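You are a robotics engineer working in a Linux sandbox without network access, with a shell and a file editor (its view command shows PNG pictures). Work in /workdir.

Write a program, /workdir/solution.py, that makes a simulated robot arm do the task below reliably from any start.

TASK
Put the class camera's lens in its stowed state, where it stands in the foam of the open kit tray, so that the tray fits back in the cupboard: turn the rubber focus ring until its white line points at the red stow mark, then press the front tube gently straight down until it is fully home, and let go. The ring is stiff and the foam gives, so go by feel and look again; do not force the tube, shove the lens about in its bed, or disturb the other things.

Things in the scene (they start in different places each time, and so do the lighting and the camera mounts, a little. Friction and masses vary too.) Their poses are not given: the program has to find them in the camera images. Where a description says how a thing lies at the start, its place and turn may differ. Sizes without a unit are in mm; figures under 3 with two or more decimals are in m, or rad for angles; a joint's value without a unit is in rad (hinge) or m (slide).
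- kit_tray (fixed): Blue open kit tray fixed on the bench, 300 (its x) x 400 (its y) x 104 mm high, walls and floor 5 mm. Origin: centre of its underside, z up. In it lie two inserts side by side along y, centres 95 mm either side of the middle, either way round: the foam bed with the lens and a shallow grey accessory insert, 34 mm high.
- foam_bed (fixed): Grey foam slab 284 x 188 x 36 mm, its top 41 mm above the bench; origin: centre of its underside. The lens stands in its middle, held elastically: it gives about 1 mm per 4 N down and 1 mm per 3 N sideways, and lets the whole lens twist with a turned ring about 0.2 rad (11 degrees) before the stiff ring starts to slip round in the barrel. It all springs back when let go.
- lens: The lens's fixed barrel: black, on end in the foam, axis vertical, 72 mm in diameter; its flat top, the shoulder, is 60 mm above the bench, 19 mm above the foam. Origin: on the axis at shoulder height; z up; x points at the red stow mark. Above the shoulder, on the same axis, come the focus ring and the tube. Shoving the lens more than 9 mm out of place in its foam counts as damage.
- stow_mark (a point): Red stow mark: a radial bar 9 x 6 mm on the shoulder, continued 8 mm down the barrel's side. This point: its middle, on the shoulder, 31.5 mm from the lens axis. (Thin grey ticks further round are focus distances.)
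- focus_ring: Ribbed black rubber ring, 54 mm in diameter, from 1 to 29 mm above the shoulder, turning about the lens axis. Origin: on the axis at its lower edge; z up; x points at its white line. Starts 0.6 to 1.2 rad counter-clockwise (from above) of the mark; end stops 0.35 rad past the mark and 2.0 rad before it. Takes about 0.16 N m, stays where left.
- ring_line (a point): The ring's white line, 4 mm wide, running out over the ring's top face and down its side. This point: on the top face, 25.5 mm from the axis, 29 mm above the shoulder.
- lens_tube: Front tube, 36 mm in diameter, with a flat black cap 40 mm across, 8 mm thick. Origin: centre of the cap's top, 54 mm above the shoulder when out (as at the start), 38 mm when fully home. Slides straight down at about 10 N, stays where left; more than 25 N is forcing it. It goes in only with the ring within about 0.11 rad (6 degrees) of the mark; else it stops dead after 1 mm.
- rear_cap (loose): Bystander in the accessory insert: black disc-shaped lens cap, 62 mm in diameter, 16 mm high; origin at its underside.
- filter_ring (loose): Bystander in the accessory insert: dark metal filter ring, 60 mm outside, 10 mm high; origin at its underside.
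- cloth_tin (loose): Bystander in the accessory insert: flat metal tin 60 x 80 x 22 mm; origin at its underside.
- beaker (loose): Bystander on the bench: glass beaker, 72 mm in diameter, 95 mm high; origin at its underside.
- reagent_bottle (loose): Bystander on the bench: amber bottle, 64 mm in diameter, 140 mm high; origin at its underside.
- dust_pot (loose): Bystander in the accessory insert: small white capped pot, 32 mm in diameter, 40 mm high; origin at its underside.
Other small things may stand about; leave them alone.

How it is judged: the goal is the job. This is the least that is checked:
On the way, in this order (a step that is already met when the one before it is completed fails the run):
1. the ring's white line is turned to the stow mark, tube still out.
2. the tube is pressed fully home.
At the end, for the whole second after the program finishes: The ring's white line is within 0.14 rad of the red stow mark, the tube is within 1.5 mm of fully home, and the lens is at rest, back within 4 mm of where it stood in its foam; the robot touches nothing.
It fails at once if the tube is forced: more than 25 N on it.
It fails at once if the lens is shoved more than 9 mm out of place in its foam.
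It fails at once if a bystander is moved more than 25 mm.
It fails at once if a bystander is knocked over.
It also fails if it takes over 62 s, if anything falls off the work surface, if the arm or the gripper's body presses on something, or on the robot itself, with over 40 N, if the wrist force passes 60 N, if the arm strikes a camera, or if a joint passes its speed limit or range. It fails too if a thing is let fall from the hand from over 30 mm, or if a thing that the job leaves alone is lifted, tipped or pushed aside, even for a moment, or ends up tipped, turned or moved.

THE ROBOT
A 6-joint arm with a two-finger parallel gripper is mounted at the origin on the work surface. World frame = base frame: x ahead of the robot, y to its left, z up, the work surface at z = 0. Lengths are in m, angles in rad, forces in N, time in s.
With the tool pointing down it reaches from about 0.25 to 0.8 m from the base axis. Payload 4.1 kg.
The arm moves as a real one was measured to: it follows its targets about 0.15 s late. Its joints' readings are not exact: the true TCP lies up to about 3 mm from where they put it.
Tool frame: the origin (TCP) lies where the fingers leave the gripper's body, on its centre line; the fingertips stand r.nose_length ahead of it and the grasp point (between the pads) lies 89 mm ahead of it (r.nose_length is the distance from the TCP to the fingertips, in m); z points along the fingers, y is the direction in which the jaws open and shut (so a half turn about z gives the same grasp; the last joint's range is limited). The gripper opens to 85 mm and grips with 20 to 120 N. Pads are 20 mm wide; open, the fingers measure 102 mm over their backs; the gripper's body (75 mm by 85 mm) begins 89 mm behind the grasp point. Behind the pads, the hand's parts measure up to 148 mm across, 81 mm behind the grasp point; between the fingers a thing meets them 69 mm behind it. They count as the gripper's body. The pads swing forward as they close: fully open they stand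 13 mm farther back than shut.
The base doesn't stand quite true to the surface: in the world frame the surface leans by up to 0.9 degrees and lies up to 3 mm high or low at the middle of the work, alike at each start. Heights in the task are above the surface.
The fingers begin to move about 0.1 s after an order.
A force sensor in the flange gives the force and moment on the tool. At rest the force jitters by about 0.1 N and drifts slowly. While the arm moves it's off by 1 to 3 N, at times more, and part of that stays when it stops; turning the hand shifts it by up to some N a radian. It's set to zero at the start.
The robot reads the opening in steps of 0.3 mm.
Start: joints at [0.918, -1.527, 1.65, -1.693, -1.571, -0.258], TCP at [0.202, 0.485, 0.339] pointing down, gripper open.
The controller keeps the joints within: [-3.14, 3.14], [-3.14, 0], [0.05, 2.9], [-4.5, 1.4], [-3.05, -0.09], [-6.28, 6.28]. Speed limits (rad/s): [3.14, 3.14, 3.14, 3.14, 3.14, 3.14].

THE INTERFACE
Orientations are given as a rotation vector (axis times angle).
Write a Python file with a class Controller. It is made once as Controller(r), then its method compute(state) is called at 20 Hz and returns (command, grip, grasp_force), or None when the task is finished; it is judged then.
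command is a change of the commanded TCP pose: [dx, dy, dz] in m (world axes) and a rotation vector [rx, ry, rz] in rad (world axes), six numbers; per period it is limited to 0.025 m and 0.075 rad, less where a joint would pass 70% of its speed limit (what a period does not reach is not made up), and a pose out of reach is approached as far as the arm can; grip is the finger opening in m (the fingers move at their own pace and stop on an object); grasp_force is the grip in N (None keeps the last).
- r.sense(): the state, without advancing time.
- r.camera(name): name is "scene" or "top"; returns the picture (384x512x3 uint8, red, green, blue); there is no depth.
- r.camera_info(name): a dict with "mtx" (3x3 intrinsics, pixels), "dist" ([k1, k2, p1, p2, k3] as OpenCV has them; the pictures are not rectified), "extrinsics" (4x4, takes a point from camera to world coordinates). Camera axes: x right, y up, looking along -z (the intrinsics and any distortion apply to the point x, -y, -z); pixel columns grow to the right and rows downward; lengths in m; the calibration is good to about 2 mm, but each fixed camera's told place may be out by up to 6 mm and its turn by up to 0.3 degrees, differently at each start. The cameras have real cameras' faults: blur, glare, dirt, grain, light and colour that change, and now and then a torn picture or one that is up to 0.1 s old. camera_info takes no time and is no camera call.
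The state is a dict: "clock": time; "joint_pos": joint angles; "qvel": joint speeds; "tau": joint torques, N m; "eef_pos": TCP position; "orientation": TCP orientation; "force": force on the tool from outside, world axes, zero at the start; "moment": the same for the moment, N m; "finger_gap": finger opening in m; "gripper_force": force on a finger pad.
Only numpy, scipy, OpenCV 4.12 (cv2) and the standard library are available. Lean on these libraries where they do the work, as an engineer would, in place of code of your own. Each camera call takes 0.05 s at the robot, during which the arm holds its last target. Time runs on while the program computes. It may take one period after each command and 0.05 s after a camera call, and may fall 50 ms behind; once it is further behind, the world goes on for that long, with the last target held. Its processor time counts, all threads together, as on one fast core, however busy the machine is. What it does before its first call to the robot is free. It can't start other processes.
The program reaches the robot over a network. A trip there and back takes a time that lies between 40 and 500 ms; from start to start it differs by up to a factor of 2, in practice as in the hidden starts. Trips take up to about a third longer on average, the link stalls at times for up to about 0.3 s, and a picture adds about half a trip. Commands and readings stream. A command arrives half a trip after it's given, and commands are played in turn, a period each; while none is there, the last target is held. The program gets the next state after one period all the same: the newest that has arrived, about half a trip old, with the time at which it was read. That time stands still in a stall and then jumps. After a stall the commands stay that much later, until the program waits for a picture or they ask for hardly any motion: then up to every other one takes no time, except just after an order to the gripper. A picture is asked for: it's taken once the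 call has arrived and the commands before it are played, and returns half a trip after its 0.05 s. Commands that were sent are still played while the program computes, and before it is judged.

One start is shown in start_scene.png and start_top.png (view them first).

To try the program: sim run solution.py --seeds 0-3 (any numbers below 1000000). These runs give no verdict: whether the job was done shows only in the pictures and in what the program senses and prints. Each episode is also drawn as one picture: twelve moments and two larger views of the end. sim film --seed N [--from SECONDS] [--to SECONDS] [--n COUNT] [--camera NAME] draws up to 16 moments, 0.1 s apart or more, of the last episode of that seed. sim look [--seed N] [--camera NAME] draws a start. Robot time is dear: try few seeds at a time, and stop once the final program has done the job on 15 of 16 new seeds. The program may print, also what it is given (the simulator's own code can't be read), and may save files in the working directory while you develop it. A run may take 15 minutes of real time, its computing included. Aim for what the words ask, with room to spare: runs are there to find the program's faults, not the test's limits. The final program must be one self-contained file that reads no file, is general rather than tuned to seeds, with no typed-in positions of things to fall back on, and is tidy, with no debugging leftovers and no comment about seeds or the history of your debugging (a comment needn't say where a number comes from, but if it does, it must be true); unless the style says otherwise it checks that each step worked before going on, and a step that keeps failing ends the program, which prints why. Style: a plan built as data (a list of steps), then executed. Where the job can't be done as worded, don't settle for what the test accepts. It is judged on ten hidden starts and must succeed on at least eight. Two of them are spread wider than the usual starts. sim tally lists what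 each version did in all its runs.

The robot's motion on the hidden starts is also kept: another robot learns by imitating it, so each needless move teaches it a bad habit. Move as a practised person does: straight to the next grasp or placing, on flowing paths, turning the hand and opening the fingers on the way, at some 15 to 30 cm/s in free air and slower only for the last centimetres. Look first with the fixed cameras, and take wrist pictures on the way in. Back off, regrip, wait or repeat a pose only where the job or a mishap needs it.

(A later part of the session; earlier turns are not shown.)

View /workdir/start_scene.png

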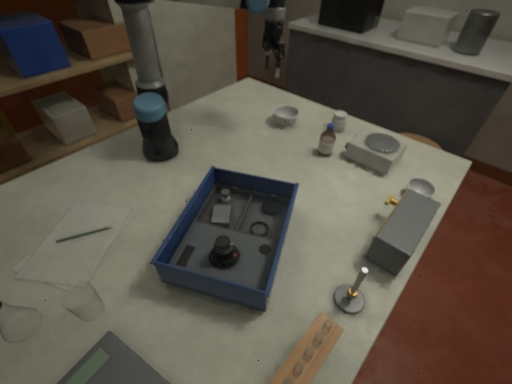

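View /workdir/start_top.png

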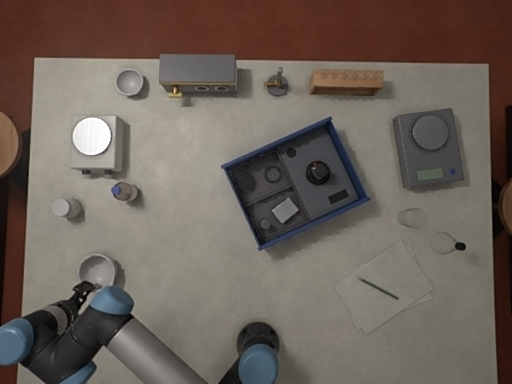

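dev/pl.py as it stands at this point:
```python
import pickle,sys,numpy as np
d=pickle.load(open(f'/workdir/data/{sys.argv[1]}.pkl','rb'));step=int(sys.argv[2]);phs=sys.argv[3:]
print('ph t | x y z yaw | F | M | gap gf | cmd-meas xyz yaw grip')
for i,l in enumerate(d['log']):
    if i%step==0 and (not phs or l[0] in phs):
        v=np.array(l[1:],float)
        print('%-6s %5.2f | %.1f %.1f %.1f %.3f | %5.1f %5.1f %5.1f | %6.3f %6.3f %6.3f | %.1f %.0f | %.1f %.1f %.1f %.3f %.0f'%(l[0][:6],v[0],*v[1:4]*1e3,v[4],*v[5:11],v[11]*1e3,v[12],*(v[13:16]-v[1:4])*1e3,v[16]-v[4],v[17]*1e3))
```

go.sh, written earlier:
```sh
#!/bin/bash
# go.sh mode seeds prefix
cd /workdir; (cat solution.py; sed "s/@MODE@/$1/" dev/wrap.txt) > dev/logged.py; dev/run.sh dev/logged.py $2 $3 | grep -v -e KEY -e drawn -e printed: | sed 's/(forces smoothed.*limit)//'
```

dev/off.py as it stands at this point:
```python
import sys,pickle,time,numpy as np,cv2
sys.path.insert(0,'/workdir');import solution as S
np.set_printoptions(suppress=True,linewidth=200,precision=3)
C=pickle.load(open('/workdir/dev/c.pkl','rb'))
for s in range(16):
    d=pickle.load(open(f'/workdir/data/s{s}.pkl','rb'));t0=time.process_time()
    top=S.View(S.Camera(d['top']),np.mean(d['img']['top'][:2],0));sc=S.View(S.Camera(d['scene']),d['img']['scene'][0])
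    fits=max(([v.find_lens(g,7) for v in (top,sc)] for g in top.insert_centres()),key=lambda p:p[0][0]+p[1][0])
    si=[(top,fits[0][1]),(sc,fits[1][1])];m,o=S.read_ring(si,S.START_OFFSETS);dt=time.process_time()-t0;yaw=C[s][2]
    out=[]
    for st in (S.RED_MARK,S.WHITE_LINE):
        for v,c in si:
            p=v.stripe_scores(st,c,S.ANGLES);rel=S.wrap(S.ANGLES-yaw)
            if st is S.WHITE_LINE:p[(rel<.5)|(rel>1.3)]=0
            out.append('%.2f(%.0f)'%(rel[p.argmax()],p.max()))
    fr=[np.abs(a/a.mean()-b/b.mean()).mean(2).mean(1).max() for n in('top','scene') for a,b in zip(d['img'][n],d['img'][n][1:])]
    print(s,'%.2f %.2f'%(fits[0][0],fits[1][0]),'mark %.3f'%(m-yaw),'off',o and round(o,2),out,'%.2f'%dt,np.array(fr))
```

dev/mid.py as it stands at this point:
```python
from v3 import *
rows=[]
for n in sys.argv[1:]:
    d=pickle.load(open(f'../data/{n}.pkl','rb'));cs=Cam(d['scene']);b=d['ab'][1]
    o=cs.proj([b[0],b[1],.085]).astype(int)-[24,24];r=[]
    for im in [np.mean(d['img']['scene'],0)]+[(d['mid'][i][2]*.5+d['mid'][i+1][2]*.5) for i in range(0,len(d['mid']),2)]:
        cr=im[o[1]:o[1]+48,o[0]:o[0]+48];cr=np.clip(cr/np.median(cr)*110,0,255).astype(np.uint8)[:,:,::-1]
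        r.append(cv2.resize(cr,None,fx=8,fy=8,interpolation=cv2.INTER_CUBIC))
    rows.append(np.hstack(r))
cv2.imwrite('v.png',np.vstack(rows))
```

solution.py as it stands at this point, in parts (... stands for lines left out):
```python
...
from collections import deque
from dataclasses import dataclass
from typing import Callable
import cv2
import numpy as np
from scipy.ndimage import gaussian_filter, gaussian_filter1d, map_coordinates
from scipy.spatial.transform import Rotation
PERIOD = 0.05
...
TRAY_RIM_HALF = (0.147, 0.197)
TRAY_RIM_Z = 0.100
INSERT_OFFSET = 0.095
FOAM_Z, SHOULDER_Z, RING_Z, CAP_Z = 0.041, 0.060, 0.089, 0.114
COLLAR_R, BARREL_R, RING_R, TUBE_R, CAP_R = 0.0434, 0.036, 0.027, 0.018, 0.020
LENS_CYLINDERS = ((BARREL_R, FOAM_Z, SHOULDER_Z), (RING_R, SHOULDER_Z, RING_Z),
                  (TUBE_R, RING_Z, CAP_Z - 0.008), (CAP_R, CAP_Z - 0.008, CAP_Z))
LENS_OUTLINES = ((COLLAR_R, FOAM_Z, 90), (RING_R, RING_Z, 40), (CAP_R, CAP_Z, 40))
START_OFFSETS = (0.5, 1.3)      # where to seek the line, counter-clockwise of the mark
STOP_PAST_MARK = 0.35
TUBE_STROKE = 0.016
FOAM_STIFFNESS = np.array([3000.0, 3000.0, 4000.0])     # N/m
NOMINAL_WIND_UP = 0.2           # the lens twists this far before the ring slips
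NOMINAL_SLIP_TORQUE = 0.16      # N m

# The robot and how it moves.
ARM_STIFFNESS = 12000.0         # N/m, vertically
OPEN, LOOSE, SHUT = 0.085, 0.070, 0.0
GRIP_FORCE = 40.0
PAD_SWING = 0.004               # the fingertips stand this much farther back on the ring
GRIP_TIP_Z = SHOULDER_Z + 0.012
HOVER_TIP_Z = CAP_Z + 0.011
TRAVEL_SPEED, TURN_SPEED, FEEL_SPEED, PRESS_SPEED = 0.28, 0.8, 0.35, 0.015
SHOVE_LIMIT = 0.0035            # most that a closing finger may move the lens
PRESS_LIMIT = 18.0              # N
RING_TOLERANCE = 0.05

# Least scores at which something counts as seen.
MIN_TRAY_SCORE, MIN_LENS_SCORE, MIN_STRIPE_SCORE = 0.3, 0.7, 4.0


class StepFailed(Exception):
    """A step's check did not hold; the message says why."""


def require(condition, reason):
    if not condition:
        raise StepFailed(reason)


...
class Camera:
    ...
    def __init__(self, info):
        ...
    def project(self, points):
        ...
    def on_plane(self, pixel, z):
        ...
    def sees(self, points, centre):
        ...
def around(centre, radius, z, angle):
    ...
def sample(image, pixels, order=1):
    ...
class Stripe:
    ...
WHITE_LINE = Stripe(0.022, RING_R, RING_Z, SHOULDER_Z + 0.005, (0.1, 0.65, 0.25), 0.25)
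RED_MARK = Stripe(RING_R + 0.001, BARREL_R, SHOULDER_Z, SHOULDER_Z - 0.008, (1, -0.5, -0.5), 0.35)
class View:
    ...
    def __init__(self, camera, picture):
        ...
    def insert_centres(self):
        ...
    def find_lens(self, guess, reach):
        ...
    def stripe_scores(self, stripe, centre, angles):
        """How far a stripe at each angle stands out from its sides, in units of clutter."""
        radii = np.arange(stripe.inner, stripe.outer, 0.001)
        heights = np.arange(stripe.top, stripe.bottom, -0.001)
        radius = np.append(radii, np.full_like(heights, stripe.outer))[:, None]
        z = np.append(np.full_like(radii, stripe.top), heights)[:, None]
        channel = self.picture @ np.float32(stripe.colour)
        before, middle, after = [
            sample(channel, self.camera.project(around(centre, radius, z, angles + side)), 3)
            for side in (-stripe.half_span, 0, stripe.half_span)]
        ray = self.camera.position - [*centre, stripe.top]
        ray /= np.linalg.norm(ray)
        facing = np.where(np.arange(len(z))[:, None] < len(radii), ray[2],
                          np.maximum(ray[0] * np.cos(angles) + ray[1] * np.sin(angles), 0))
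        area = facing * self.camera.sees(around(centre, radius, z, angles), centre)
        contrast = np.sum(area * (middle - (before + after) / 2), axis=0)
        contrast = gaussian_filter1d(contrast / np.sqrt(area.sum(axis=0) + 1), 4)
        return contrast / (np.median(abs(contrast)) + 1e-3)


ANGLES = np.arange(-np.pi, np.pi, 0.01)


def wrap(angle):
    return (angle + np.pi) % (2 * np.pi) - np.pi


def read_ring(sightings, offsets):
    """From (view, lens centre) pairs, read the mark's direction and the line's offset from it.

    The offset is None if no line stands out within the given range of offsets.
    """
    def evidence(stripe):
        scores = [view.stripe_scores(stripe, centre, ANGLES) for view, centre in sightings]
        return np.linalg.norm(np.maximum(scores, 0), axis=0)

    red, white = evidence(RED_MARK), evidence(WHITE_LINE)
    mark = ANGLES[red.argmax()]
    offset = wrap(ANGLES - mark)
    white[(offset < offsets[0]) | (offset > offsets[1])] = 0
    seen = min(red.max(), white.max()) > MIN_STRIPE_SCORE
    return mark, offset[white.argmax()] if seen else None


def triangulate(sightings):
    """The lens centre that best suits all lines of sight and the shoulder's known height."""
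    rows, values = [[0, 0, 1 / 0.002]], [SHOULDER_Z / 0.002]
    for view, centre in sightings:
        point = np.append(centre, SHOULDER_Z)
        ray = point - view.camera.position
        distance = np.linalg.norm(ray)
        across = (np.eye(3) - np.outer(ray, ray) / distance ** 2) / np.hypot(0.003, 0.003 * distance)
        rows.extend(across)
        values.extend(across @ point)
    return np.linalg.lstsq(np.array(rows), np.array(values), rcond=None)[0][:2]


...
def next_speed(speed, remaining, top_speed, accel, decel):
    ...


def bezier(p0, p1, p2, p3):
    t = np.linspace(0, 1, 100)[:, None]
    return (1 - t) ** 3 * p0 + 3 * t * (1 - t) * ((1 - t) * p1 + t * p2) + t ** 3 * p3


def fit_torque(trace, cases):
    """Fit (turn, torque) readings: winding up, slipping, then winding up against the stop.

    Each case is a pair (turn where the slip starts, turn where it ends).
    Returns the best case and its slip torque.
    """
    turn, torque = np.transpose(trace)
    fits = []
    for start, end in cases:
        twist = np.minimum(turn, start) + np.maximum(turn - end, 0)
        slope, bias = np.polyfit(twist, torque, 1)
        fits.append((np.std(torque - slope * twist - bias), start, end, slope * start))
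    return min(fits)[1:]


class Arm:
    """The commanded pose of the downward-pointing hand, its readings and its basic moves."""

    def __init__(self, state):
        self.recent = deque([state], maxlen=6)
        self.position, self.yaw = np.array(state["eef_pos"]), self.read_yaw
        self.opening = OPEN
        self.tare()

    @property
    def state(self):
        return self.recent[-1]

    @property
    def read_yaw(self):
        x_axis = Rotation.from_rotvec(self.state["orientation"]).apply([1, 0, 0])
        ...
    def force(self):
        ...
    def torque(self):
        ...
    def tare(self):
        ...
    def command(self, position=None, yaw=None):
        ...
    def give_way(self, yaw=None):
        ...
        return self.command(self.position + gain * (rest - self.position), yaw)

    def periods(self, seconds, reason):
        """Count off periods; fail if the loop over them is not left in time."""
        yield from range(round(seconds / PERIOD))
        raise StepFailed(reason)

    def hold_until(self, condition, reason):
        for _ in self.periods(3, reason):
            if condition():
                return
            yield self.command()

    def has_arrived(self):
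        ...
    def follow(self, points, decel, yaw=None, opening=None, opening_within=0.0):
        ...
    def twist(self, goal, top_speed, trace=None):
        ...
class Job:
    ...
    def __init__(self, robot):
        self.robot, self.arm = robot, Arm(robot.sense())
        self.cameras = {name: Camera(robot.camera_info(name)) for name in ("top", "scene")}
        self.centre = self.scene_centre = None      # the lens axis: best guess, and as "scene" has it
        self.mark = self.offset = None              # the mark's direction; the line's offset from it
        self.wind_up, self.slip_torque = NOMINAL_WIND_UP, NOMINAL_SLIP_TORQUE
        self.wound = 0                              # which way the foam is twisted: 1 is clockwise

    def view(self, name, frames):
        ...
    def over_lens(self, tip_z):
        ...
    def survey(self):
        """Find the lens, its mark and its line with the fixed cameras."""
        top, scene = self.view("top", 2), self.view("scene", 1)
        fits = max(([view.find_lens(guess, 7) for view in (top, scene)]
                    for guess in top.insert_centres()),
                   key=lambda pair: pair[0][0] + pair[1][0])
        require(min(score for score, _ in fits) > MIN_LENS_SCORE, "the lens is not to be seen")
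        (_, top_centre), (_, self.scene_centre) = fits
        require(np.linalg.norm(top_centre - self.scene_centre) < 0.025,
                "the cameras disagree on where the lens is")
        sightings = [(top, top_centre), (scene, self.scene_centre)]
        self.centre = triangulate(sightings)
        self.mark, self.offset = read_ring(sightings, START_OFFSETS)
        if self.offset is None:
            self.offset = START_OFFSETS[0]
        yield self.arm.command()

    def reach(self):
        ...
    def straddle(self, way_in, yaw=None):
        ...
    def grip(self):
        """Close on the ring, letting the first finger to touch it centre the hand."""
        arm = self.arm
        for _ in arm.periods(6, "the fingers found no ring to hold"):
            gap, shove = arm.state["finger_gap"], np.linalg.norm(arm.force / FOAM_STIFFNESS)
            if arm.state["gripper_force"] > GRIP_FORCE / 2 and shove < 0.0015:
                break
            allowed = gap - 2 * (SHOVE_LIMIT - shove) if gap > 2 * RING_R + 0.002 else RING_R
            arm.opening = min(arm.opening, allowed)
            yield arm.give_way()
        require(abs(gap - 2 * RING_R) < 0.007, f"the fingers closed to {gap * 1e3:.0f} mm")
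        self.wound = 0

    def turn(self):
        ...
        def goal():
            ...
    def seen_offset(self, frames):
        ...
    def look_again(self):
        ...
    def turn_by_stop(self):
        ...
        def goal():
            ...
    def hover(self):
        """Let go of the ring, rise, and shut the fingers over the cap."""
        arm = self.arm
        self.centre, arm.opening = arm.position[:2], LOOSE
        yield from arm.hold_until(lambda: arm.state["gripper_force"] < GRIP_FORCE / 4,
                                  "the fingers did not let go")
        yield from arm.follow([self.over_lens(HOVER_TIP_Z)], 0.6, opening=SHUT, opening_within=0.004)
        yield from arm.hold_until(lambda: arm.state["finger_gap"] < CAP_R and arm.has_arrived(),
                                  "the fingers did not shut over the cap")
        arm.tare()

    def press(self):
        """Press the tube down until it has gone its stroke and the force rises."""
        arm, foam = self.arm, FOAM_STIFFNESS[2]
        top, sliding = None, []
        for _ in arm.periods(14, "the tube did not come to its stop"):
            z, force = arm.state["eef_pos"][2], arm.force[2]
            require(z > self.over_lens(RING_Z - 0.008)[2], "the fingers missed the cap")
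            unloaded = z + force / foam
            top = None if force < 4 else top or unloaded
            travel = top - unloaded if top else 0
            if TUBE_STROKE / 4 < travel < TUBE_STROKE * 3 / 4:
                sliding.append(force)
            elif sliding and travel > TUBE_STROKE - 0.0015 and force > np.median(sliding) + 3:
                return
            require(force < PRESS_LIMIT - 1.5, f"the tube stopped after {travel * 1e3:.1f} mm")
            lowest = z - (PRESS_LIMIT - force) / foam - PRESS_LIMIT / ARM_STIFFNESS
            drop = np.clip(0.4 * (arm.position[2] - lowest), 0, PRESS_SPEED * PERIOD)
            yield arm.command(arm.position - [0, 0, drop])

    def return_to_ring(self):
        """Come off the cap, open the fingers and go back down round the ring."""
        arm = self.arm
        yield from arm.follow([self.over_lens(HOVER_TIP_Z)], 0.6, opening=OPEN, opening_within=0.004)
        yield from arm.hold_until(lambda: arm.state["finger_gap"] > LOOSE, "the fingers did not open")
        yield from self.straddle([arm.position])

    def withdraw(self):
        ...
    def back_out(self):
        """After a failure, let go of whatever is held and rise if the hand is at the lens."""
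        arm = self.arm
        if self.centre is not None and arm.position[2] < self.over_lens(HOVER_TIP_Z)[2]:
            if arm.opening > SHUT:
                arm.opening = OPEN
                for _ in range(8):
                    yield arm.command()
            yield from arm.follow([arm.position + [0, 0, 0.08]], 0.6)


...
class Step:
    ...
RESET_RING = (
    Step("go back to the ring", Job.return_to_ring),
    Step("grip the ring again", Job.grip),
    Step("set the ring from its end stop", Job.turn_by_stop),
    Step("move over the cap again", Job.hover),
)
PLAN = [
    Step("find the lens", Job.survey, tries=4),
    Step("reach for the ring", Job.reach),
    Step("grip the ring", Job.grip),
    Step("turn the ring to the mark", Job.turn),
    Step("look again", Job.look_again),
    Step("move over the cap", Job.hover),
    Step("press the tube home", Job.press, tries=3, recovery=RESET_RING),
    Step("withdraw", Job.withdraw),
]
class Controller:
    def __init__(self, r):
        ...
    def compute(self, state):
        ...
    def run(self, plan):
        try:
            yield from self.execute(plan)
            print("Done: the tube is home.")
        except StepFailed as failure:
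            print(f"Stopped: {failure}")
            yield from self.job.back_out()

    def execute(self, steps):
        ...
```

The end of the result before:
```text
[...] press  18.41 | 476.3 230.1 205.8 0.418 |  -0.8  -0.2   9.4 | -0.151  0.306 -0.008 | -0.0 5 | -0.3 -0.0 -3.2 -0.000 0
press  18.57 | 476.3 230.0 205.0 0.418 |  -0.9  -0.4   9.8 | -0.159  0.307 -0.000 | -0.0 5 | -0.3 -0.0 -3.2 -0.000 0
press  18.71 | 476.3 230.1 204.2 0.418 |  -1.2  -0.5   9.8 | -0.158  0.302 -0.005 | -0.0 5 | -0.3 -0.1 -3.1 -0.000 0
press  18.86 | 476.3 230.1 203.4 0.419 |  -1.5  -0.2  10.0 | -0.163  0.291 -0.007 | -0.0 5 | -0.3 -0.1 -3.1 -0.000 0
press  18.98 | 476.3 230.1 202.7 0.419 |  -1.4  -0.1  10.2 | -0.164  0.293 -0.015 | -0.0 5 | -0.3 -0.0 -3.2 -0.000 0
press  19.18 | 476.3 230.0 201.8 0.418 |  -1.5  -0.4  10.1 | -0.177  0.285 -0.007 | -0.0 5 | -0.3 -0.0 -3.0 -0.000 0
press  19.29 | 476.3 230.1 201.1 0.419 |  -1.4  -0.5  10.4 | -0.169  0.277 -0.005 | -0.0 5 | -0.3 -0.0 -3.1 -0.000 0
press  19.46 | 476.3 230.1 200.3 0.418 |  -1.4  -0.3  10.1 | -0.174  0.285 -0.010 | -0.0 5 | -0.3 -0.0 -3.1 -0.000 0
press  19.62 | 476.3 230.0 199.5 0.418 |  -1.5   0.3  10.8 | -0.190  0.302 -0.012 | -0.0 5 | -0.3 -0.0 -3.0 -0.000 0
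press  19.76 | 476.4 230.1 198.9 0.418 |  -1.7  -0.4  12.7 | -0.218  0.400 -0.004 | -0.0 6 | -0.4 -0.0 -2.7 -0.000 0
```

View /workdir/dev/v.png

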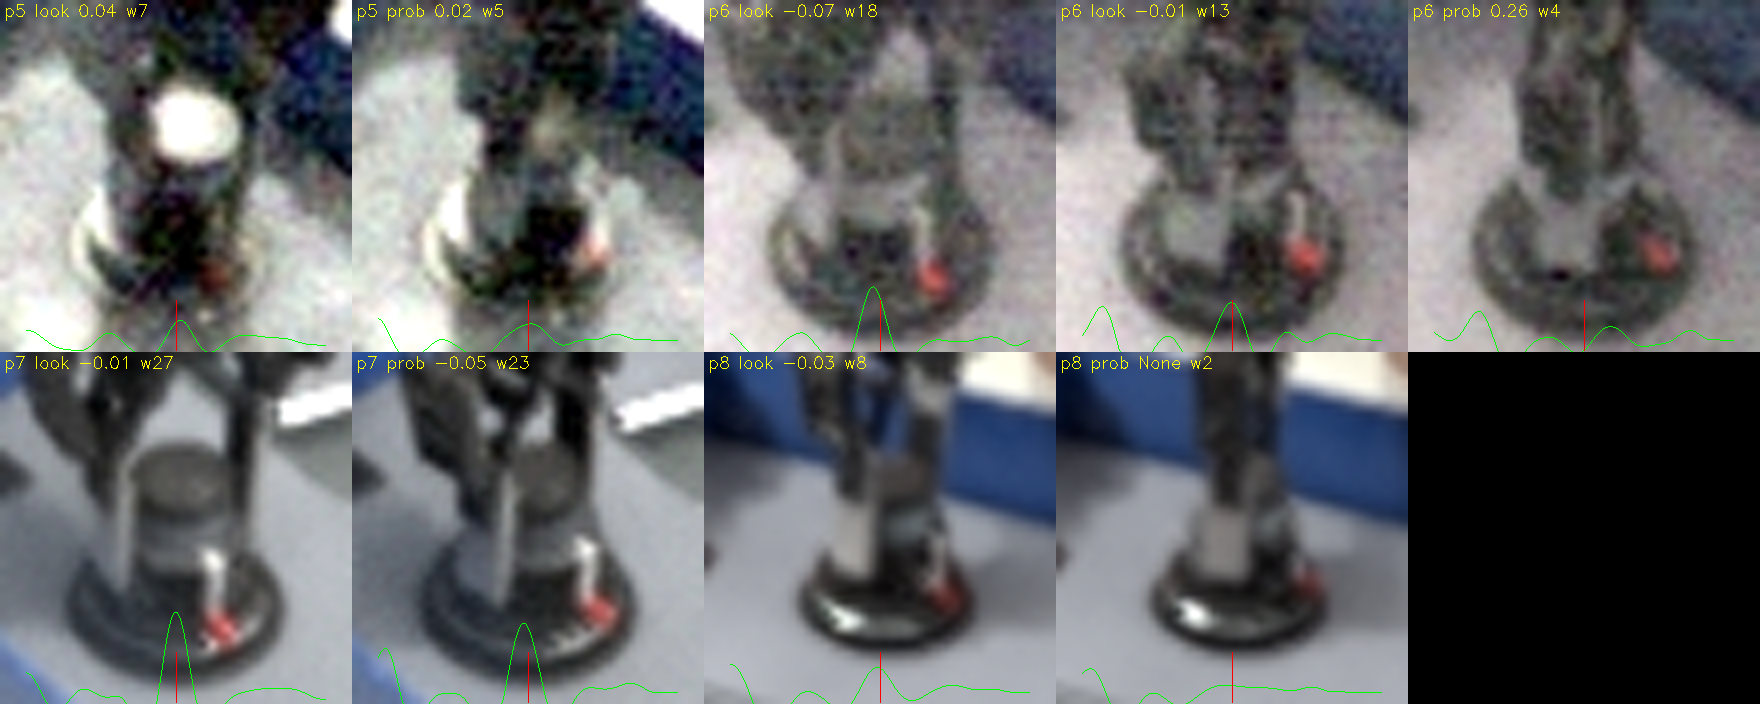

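```bash
cd /workdir; python3 - <<'E'
t=open('solution.py').read()
def rep(a,b):
    global t
    assert t.count(a)==1,a
    t=t.replace(a,b)
def between(a,b,new):
    global t
    i=t.index(a);j=t.index(b,i);t=t[:i]+new+t[j:]
rep("return contrast / (np.median(abs(contrast)) + 1e-3)","return contrast / (np.median(abs(contrast[area.sum(axis=0) > 1])) + 1e-3)")
between("def read_ring","def triangulate",'''def read_ring(sightings, offsets):
    """Read the ring from (view, lens centre) pairs, seeking the line in a range of offsets.

    Returns the mark's direction, the line's offset from it, and the fainter stripe's score.
    """
    def evidence(stripe):
        scores = [view.stripe_scores(stripe, centre, ANGLES) for view, centre in sightings]
        return np.sum(np.maximum(scores, 0), axis=0)

    red, white = evidence(RED_MARK), evidence(WHITE_LINE)
    mark = ANGLES[red.argmax()]
    offset = wrap(ANGLES - mark)
    white[(offset < offsets[0]) | (offset > offsets[1])] = 0
    return mark, offset[white.argmax()], min(red.max(), white.max())


''')
between("def fit_torque","class Arm",'''def fit_torque(trace, cases):
    """Fit (turn, torque) readings: winding up, slipping, then winding up against the stop.

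    Each case is a pair (turn where the slip starts, turn where it ends). The sensor's zero
    may drift with the turn. Returns the best case and its slip torque.
    """
    turn, torque = np.transpose(trace)
    fits = []
    for start, end in cases:
        twist = np.minimum(turn, start) + np.maximum(turn - end, 0)
        terms = np.column_stack([twist, turn, np.ones_like(turn)])
        weights = np.linalg.lstsq(terms, torque, rcond=None)[0]
        fits.append((np.std(torque - terms @ weights), start, end, weights[0] * start))
    return min(fits)[1:]


def meets_stop(trace, wind_up):
    """Whether the torque has been rising as on a spring, though the ring should be slipping."""
    turn, torque = np.reshape(trace, (-1, 2)).T
    if not trace or turn[-1] < wind_up + 0.15:
        return False
    last = turn > turn[-1] - 0.12
    return last.sum() > 3 and np.polyfit(turn[last], torque[last], 1)[0] > 0.5


''')
open('solution.py','w').write(t)
E
cat > dev/off2.py <<'E'
import sys,pickle,numpy as np,glob
sys.path.insert(0,'/workdir');import solution as S
np.set_printoptions(suppress=True,linewidth=220,precision=2)
C=pickle.load(open('/workdir/dev/c.pkl','rb'))
V=[]
for s in range(16):
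    d=pickle.load(open(f'/workdir/data/s{s}.pkl','rb'))
    V.append((S.View(S.Camera(d['top']),np.mean(d['img']['top'][:2],0)),S.View(S.Camera(d['scene']),d['img']['scene'][0])))
for cnt in ((90,40,40),(120,25,25),(120,10,10),(120,1,40),(120,40,1)):
    S.LENS_OUTLINES=((.0434,.041,cnt[0]),(.027,.089,cnt[1]),(.02,.114,cnt[2]));R=[]
    for s in range(16):
        si=[(v,v.find_lens(C[s][k][:2],1.5)[1]) for k,v in enumerate(V[s])];yaw=C[s][2];r=[]
        for x in ([si[0]],[si[1]],si):
            m,o,sc=S.read_ring(x,(.5,1.3));r+=[m-yaw,m+o-yaw,sc]
        R.append(r)
    R=np.array(R);print(cnt,'mark mean',R[:,[0,3,6]].mean(0)*100,'sd',R[:,[0,3,6]].std(0)*100)
    if cnt[1] in(40,25) and cnt[2]>1: print(R.T)
E
python3 dev/off2.py; python3 dev/pl.py p6 6 press | tail -22 | cut -c1-60
```

```text
(90, 40, 40) mark mean [-1.67 -0.49 -0.61] sd [2.54 2.48 2.  ]
[[-0.01 -0.01 -0.01 -0.   -0.03 -0.07 -0.   -0.01  0.01 -0.02  0.03 -0.03 -0.03 -0.01 -0.02 -0.07]
 [ 1.14  0.96  0.98  1.07  1.01  0.82  0.78  0.62  1.02  1.2   0.77  0.73  1.16  0.81  0.68  0.66]
 [13.85 15.98 13.04 15.22  8.62  6.47  6.53  8.37  6.16  8.38 13.25  8.33 22.82 15.51 30.3   8.59]
 [ 0.01  0.01 -0.01 -0.   -0.01 -0.03  0.05 -0.02 -0.06  0.02  0.01 -0.   -0.02  0.    0.   -0.04]
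 [ 1.19  0.52  0.96  1.05  1.01  0.84  0.9   0.61  0.86  0.63  0.79  0.71  1.18  0.87  0.66  0.63]
 [ 4.42  1.63  7.1   9.07  7.21  1.75  7.27 10.09  2.15  2.15  9.97  3.17  4.53  5.66  7.21  5.08]
 [ 0.    0.01 -0.01 -0.   -0.01 -0.04  0.04 -0.02 -0.01  0.    0.01 -0.   -0.02  0.   -0.01 -0.05]
 [ 1.15  0.96  0.97  1.06  1.01  0.82  0.83  0.61  1.    1.2   0.78  0.73  1.17  0.82  0.68  0.65]
 [22.32 20.36 21.29 33.92 15.83  8.2  11.85 18.45  6.78 18.54 41.94 11.48 27.28 21.53 37.43 13.63]]
(120, 25, 25) mark mean [-1.42 -0.3  -0.36] sd [2.34 2.85 2.12]
[[ 0.    0.    0.   -0.   -0.03 -0.06 -0.01  0.    0.   -0.02  0.03 -0.03 -0.03 -0.01 -0.02 -0.06]
 [ 1.16  0.98  0.98  1.07  1.03  0.84  0.8   0.63  1.03  1.22  0.79  0.74  1.17  0.81  0.68  0.67]
 [13.4  15.27 13.21 14.45  8.68  6.76  6.63  8.06  5.98  8.2  14.09  8.06 22.81 15.51 30.39  9.63]
 [ 0.    0.01 -0.01 -0.   -0.   -0.03  0.02 -0.01 -0.07  0.03  0.06 -0.01 -0.02  0.01  0.   -0.04]
 [ 1.19  0.52  0.95  1.04  1.03  0.87  0.84  0.62  0.87  0.65  0.85  0.7   1.17  0.88  0.66  0.64]
 [ 4.33  1.63  6.99  8.9   7.25  1.77  6.6   9.76  2.12  2.25  7.56  3.2   4.42  5.74  7.16  5.04]
 [ 0.    0.01 -0.01 -0.   -0.01 -0.04  0.02 -0.01 -0.01  0.01  0.05 -0.01 -0.02  0.   -0.01 -0.04]
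 [ 1.16  0.98  0.98  1.06  1.03  0.84  0.81  0.63  1.01  1.22  0.8   0.73  1.17  0.82  0.68  0.66]
 [22.   21.36 20.96 34.03 15.93  8.51 12.93 17.77  6.57 18.63 38.81 11.15 27.24 21.44 37.45 14.64]]
(120, 10, 10) mark mean [-1.24 -2.8  -1.86] sd [2.19 7.3  5.23]
(120, 1, 40) mark mean [-0.86 -0.05  0.01] sd [2.38 3.22 2.39]
(120, 40, 1) mark mean [-1.55 -1.17 -0.86] sd [2.19 5.01 3.47]
press  18.55 | 656.6 -54.4 216.9 0.384 |  -1.5   0.6  13.9 |
press  18.83 | 656.7 -54.4 216.2 0.384 |  -2.2   0.8  15.6 |
press  28.75 | 656.1 -53.9 232.6 0.489 |   0.0  -0.0  -0.4 |
press  29.05 | 656.1 -53.9 232.3 0.488 |  -0.2  -0.3  -0.4 |
press  29.34 | 656.1 -53.9 228.3 0.488 |  -0.2   0.8   0.1 |
press  29.63 | 656.1 -53.9 224.4 0.489 |   0.9   0.7   0.2 |
press  29.93 | 656.1 -53.9 220.4 0.488 |  -0.6   0.8   0.5 |
press  30.25 | 656.3 -54.0 217.1 0.488 |  -1.7   0.6  10.1 |
press  30.55 | 656.4 -54.0 215.5 0.488 |  -1.7   0.4  12.6 |
press  30.83 | 656.4 -54.0 214.4 0.489 |  -1.7   1.0  13.1 |
press  31.15 | 656.4 -54.0 213.5 0.488 |  -1.7   0.2  12.7 |
press  31.42 | 656.4 -54.0 212.6 0.489 |  -2.0   1.2  12.5 |
press  31.74 | 656.4 -54.0 211.5 0.489 |  -1.9   0.8  12.1 |
press  32.04 | 656.4 -54.0 210.3 0.488 |  -2.0   1.2  12.5 |
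press  32.34 | 656.4 -54.0 209.2 0.489 |  -2.3   0.8  12.6 |
press  32.63 | 656.4 -54.0 208.2 0.488 |  -1.9   1.2  13.1 |
press  32.93 | 656.4 -54.0 207.2 0.488 |  -1.7   1.2  12.6 |
press  33.25 | 656.4 -54.0 206.1 0.489 |  -2.2   1.0  12.6 |
press  33.54 | 656.4 -54.0 205.0 0.488 |  -1.3   0.8  13.0 |
press  33.85 | 656.4 -54.0 204.0 0.489 |  -1.6   0.6  13.2 |
press  34.14 | 656.4 -54.0 203.0 0.489 |  -1.2   1.0  13.1 |
press  34.44 | 656.5 -54.0 202.2 0.488 |  -1.0   1.0  14.6 |
```

```bash
cd /workdir; cat > dev/off3.py <<'E'
import sys,pickle,numpy as np,cv2
sys.path.insert(0,'/workdir');import solution as S
np.set_printoptions(suppress=True,linewidth=220,precision=2)
C=pickle.load(open('/workdir/dev/c.pkl','rb'));tr=pickle.load(open('/workdir/dev/tr.pkl','rb'))
for s in (15,11,6,10):
    d=pickle.load(open(f'/workdir/data/s{s}.pkl','rb'))
    V=(S.View(S.Camera(d['top']),np.mean(d['img']['top'][:2],0)),S.View(S.Camera(d['scene']),d['img']['scene'][0]))
    g=min(V[0].insert_centres(),key=lambda g:np.linalg.norm(g-C[s][0][:2]))
    for k,v in enumerate(V):
        for gg,r in ((g,7),(C[s][k][:2],1.5),(C[s][k][:2]+.002,1.5),(C[s][k][:2]-.002,1.5)):
            sc,c=v.find_lens(gg,r);m,o,q=S.read_ring([(v,c)],(.5,1.3));print(s,k,r,round(sc,2),(c-tr[s][4+k][:2])*1e3,'%.3f %.2f %.0f'%(m-C[s][2],o,q))
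E
python3 dev/off3.py
```

```text
15 0 7 1.82 [-0.21 -0.63] -0.006 0.73 11
15 0 1.5 1.7 [1.3  0.75] -0.066 0.73 9
15 0 1.5 1.78 [1.21 0.92] -0.066 0.72 9
15 0 1.5 1.65 [ 0.7  -0.49] -0.026 0.75 9
15 1 7 1.79 [-0.05 -2.04] -0.006 0.71 5
15 1 1.5 1.8 [ 0.37 -0.75] -0.036 0.67 5
15 1 1.5 1.83 [ 0.44 -0.71] -0.046 0.68 5
15 1 1.5 1.78 [ 0.44 -0.68] -0.046 0.68 5
11 0 7 2.26 [-1.17 -0.18] -0.022 0.75 8
11 0 1.5 2.17 [-1.06 -0.12] -0.032 0.76 8
11 0 1.5 2.14 [-1.  -0.2] -0.022 0.75 8
11 0 1.5 2.19 [-1.13 -0.2 ] -0.022 0.75 8
11 1 7 1.76 [ 0.27 -1.07] -0.012 0.72 3
11 1 1.5 1.77 [ 0.27 -1.22] -0.002 0.71 3
11 1 1.5 1.75 [ 0.32 -1.18] -0.002 0.71 3
11 1 1.5 1.79 [ 0.35 -1.15] -0.012 0.72 3
6 0 7 2.15 [-1.03  0.12] -0.001 0.78 7
6 0 1.5 2.1 [-1.    0.23] -0.001 0.78 7
6 0 1.5 2.07 [-0.9   0.13] -0.001 0.79 7
6 0 1.5 2.1 [-0.92  0.16] -0.001 0.79 7
6 1 7 1.92 [ 0.48 -1.19] 0.049 0.85 7
6 1 1.5 1.91 [ 0.52 -1.19] 0.049 0.85 7
6 1 1.5 1.9 [ 0.47 -1.28] 0.049 0.85 7
6 1 1.5 1.93 [ 0.45 -1.19] 0.049 0.84 7
10 0 7 2.3 [-0.5   0.32] 0.030 0.75 13
10 0 1.5 2.2 [-0.43  0.5 ] 0.030 0.74 13
10 0 1.5 2.16 [-0.5   0.35] 0.030 0.75 13
10 0 1.5 2.27 [-0.54  0.47] 0.030 0.74 13
10 1 7 1.19 [-0.39 -0.64] 0.020 0.77 10
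10 1 1.5 1.16 [-0.39 -0.42] 0.010 0.78 10
10 1 1.5 1.15 [-0.71 -0.94] 0.030 0.78 9
10 1 1.5 1.18 [-0.08  0.1 ] -0.010 0.77 11
```

```bash
cd /workdir; python3 - <<'E'
import sys,pickle,numpy as np,cv2
sys.path.insert(0,'/workdir');import solution as S
np.set_printoptions(suppress=True,linewidth=220,precision=1)
C=pickle.load(open('/workdir/dev/c.pkl','rb'))
for s in range(16):
    d=pickle.load(open(f'/workdir/data/s{s}.pkl','rb'))
    for k,n in enumerate(('top','scene')):
        r=[S.View(S.Camera(d[n]),im).find_lens(C[s][k][:2],7) for im in d['img'][n]]
        c=np.array([x[1] for x in r])*1e3
        if np.ptp(c,axis=0).max()>.7: print(s,n,[round(x[0],2) for x in r],(c-np.median(c,0)).ravel())
        g=[cv2.GaussianBlur(cv2.cvtColor(im,7).astype(np.float32),(0,0),1) for im in d['img'][n]]
        for i in range(1,len(g)):
            sh=np.array([cv2.phaseCorrelate(np.log(g[0][y:y+48]+5),np.log(g[i][y:y+48]+5),cv2.createHanningWindow((512,48),5))[0] for y in range(0,384,48)])
            if abs(sh).max()>1.5:print('  shift',s,n,i,sh[:,0],sh[:,1])
E
python3 - <<'E'
t=open('/workdir/solution.py').read()
def rep(a,b):
    global t
    assert t.count(a)==1,a
    t=t.replace(a,b)
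def between(a,b,new):
    global t
    i=t.index(a);j=t.index(b,i);t=t[:i]+new+t[j:]
rep("GRIP_TIP_Z = SHOULDER_Z + 0.012","GRIP_TIP_Z = SHOULDER_Z + 0.010")
between("TRAVEL_SPEED, TURN","\n\nclass StepFailed",'''TRAVEL_SPEED, PRESS_SPEED, CLOSE_SPEED = 0.28, 0.015, 0.022     # m/s
TURN_SPEED, FEEL_SPEED = 0.8, 0.4                               # rad/s
SHOVE_LIMIT = 0.0045            # most that a closing finger may move the lens
PRESS_LIMIT = 19.0              # N; the press aims no harder than this
RING_TOLERANCE = 0.04           # the turn is trimmed if clearly farther off than this

# Least scores at which something counts as seen.
MIN_TRAY_SCORE, MIN_LENS_SCORE, MIN_STRIPE_SCORE = 0.3, 0.6, 4.0
''')
rep("NOMINAL_SLIP_TORQUE = 0.16      # N m\n","CREEP = 0.015                   # the ring slips on this far once the hand has stopped\nMIN_SLIP_TORQUE = 0.05          # N m\n")
between("        self.wind_up, self.slip_torque = NOM","    def view(",'''        self.line_seen = False
        self.wind_up = NOMINAL_WIND_UP
        self.wound = 0                              # which way the foam is twisted: 1 is clockwise
        self.touch_z = None                         # TCP height at which the cap was first felt

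''')
between("        self.mark, self.offset = read_ring","    def reach",'''        self.mark, offset, score = read_ring(sightings, START_OFFSETS)
        # Without a sight of the line, turn too little rather than too far and look again.
        self.line_seen = score > MIN_STRIPE_SCORE
        self.offset = offset if self.line_seen else START_OFFSETS[0]
        yield self.arm.command()

''')
between("            allowed = gap - 2 *","    def hover",'''            narrowest = gap - 2 * (SHOVE_LIMIT - shove)
            arm.opening -= np.clip(arm.opening - narrowest, 0, CLOSE_SPEED * PERIOD)
            if gap < 2 * RING_R + 0.003:
                arm.opening = RING_R
            yield arm.give_way()
        require(abs(gap - 2 * RING_R) < 0.007, f"the fingers closed to {gap * 1e3:.0f} mm")

    def turn(self):
        """Turn by the offset that was seen plus the foam's wind-up, which is felt on the way."""
        first_yaw, trace, slip_torque = self.arm.yaw, [], None

        def goal():
            nonlocal slip_torque
            if slip_torque is None and trace and trace[-1][0] > 2 * NOMINAL_WIND_UP:
                cases = [(start, np.inf) for start in np.arange(0.12, 0.3, 0.005)]
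                self.wind_up, _, slip_torque = fit_torque(trace, cases)
            return first_yaw - self.offset - self.wind_up + CREEP

        yield from self.arm.twist(goal, TURN_SPEED, trace)
        self.wound = 1
        require(slip_torque > MIN_SLIP_TORQUE, "the ring did not turn with the hand")

    def seen_error(self, frames):
        """The line's offset from the mark if the scene camera clearly shows one, else zero."""
        view = self.view("scene", frames)
        _, centre = view.find_lens(self.scene_centre, 1)
        offsets = (-0.45, 0.45 if self.line_seen else 0.9)
        _, offset, score = read_ring([(view, centre)], offsets)
        if score < MIN_STRIPE_SCORE or abs(offset) < RING_TOLERANCE + 0.2 / score:
            return 0
        return offset

    def look_again(self):
        """Still holding, check the line against the mark and trim the turn if it is off.

        What the camera cannot settle is left to the press: the tube goes in only at the mark.
        """
        for _ in range(3):
            error = self.seen_error(1) and self.seen_error(2)
            if not error:
                return
            way = np.sign(error)
            yaw = self.arm.yaw - error - (way - self.wound) * (self.wind_up - CREEP)
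            yield from self.arm.twist(lambda: yaw, TURN_SPEED)
            self.wound = way

    def turn_by_stop(self):
        """Feel for the ring's end stop and turn back from it to the mark."""
        arm = self.arm
        first_yaw, trace, found = arm.yaw, [], False

        def goal():
            nonlocal found
            found = found or meets_stop(trace, self.wind_up)
            return arm.yaw if found else first_yaw - 2.0

        yield from arm.twist(goal, FEEL_SPEED, trace)
        require(found, "no end stop was felt")
        cases = [(self.wind_up, end) for end in np.arange(self.wind_up, trace[-1][0], 0.005)]
        _, stop, _ = fit_torque(trace, cases)
        yaw = first_yaw - stop + STOP_PAST_MARK + 2 * self.wind_up - CREEP
        yield from arm.twist(lambda: yaw, TURN_SPEED)

''')
rep('''        yield from arm.hold_until(lambda: arm.state["gripper_force"] < GRIP_FORCE / 4,
                                  "the fingers did not let go")
''','''        yield from arm.hold(0.15)
''')
rep('''    def hold_until(''','''    def hold(self, seconds):
        for _ in range(round(seconds / PERIOD)):
            yield self.command()

    def hold_until(''')
rep('''                for _ in range(8):
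                    yield arm.command()
''','''                yield from arm.hold(0.4)
''')
between("        top, sliding = None, []","    def return_to_ring",'''        sliding = []
        for _ in arm.periods(14, "the tube did not come to its stop"):
            z, force = arm.state["eef_pos"][2], arm.force[2]
            require(z > self.over_lens(RING_Z - 0.008)[2], "the fingers missed the cap")
            unloaded = z + force / foam
            if self.touch_z is None and force > 5:
                self.touch_z = unloaded
            travel = 0 if self.touch_z is None else self.touch_z - unloaded
            if TUBE_STROKE / 4 < travel < TUBE_STROKE * 3 / 4:
                sliding.append(force)
            stuck = force > PRESS_LIMIT - 1.5
            if travel > TUBE_STROKE - 0.0015 and (stuck or sliding and force > np.median(sliding) + 3):
                print(f"The tube went in {travel * 1e3:.1f} mm and stopped.")
                return
            require(not stuck, f"the tube stopped after {travel * 1e3:.1f} mm")
            lowest = z - (PRESS_LIMIT - force) / foam - PRESS_LIMIT / ARM_STIFFNESS
            drop = np.clip(0.5 * (arm.position[2] - lowest), 0, PRESS_SPEED * PERIOD)
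            yield arm.command(arm.position - [0, 0, drop])

''')
rep('print("Done: the tube is home.")','print("Done: the lens is stowed.")')
open('/workdir/solution.py','w').write(t)

w=open('/workdir/dev/wrap.txt').read()
i=w.index('_so=');j=w.index('def spoil')
w=w[:i]+'''_rr=read_ring
def read_ring(s,o):
    r=_rr(s,o);print('  read: offset %.2f score %.1f'%r[1:]);return r
def probe(self):
    arm=self.arm;y0=arm.yaw;tr=[];found=False;w=self.wound;W=0.03 if w==1 else 2*self.wind_up
    def goal():
        nonlocal found
        found=found or meets_stop(tr,W+.05)
        return arm.yaw if found else y0-2
    yield from arm.twist(goal,.35,tr)
    _,stop,_=fit_torque(tr,[(W,e) for e in np.arange(W,tr[-1][0],.005)])
    true=stop-.35-(CREEP if w==1 else 2*self.wind_up-CREEP)
    print('  TRUE offset after look %.3f'%true);D['notes']['true']=true
    yaw=y0-stop+.35+2*self.wind_up-CREEP
    yield from arm.twist(lambda:yaw,TURN_SPEED)
    self.seen_error(2)
'''+w[j:]
w=w.replace("print('  offset %.2f wind %.3f torque %.3f'%(job.offset,job.wind_up,job.slip_torque))","print('  wind %.3f'%job.wind_up)")
open('/workdir/dev/wrap.txt','w').write(w)
E
cd dev; ./go.sh probe 9-12 p
```

```text
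0 scene [np.float64(0.94), np.float64(0.9), np.float64(1.06), np.float64(1.12)] [-0.1  0.2 -0.2  0.4  0.1 -1.   1.  -0.2]
6 scene [np.float64(1.91), np.float64(1.99), np.float64(1.9)] [ 0.8 -1.3  0.   0.  -0.3  0.2]
14 scene [np.float64(1.77), np.float64(1.62), np.float64(1.67)] [ 0.   0.1 -0.1  0.   0.6 -0. ]
seed 9: ran (20.11 s, 0.27 s of it while the program computed)
  peaks : {'wrist_N': 15.78, 'joint_speed': 0.25}
      read: offset 1.20 score 20.5
      wind 0.190
      read: offset 0.16 score 1.0
      TRUE offset after look -0.040
      read: offset 0.02 score 3.2
      centre error [ 1.9 -2.7]
    The tube went in 16.1 mm and stopped.
    Done: the lens is stowed.
      max shove mm 1.5
      press: median F 10.1 max 12.9 touch z 219.6 low 201.3
       survey@0.0 reach@1.0 grip@4.4 turn@5.5 look_again@7.9 probe@7.9 hover@11.7 press@13.7 withdraw@17.7
seed 10: ran (23.97 s, 0.27 s of it while the program computed)
  peaks : {'wrist_N': 16.92, 'joint_speed': 0.25}
      read: offset 0.77 score 39.2
      wind 0.140
      read: offset 0.08 score 13.3
      read: offset 0.08 score 15.0
      read: offset -0.01 score 17.6
      TRUE offset after look -0.045
      read: offset -0.16 score 9.5
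      centre error [ 2.3 -4.4]
    The tube went in 16.5 mm and stopped.
    Done: the lens is stowed.
      max shove mm 3.5
      press: median F 10.8 max 13.6 touch z 221.8 low 203.1
       survey@0.0 reach@1.2 grip@5.7 turn@7.5 look_again@9.3 probe@10.8 hover@14.8 press@16.8 withdraw@21.5
seed 11: ran (19.45 s, 0.26 s of it while the program computed)
  peaks : {'wrist_N': 16.72, 'joint_speed': 0.26}
      read: offset 0.73 score 12.3
      wind 0.175
      read: offset 0.01 score 30.6
      TRUE offset after look -0.005
      read: offset -0.08 score 11.5
      centre error [0.6 5.1]
    The tube went in 16.3 mm and stopped.
    Done: the lens is stowed.
      max shove mm 3.1
      press: median F 9.4 max 12.0 touch z 218.2 low 200.4
       survey@0.0 reach@1.0 grip@4.3 turn@5.6 look_again@7.4 probe@7.4 hover@11.4 press@13.2 withdraw@17.0
seed 12: ran (19.42 s, 0.26 s of it while the program computed)
  peaks : {'wrist_N': 16.93, 'joint_speed': 0.25}
      read: offset 1.19 score 29.1
      wind 0.170
      read: offset 0.03 score 41.4
      TRUE offset after look -0.020
      read: offset -0.08 score 11.2
      centre error [ 0.7 -2. ]
    The tube went in 16.3 mm and stopped.
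    Done: the lens is stowed.
      max shove mm 1.4
      press: median F 9.9 max 12.9 touch z 218.8 low 200.7
       survey@0.0 reach@1.0 grip@4.5 turn@5.8 look_again@8.1 probe@8.1 hover@11.8 press@13.6 withdraw@17.0
4 run
```

```bash
cd /workdir/dev; cat > tq.py <<'E'
import pickle,sys,numpy as np,cv2
T=[]
for n in sys.argv[1:]:
    d=pickle.load(open(f'../data/{n}.pkl','rb'));L=[l for l in d['log'] if l[0] in('turn','look_again','probe','turn_by_stop')]
    a=np.array([(l[5],l[11]) for l in L]);a[:,0]=a[0,0]-a[:,0]
    im=np.full((400,900,3),255,np.uint8);X=lambda x:int(40+x*420);Y=lambda y:int(240-y*600)
    for x in np.arange(0,2.1,.1):cv2.line(im,(X(x),0),(X(x),400),(220,220,220))
    for y in np.arange(-.3,.4,.1):cv2.line(im,(0,Y(y)),(900,Y(y)),(220,220,220))
    for (x,y),l in zip(a,L):cv2.circle(im,(X(x),Y(y)),2,(255,0,0) if l[0]=='turn' else (0,0,255),-1)
    w=d['notes']['wind'];cv2.line(im,(X(w),0),(X(w),400),(0,160,0));cv2.putText(im,n,(5,390),0,.7,(0,0,0));T.append(im)
cv2.imwrite('v.png',np.vstack([np.hstack(T[i:i+2]) for i in range(0,len(T),2)]))
E
python3 tq.py p5 p6 p7 p8 p9 p10 p11 p12
```

View /workdir/dev/v.png

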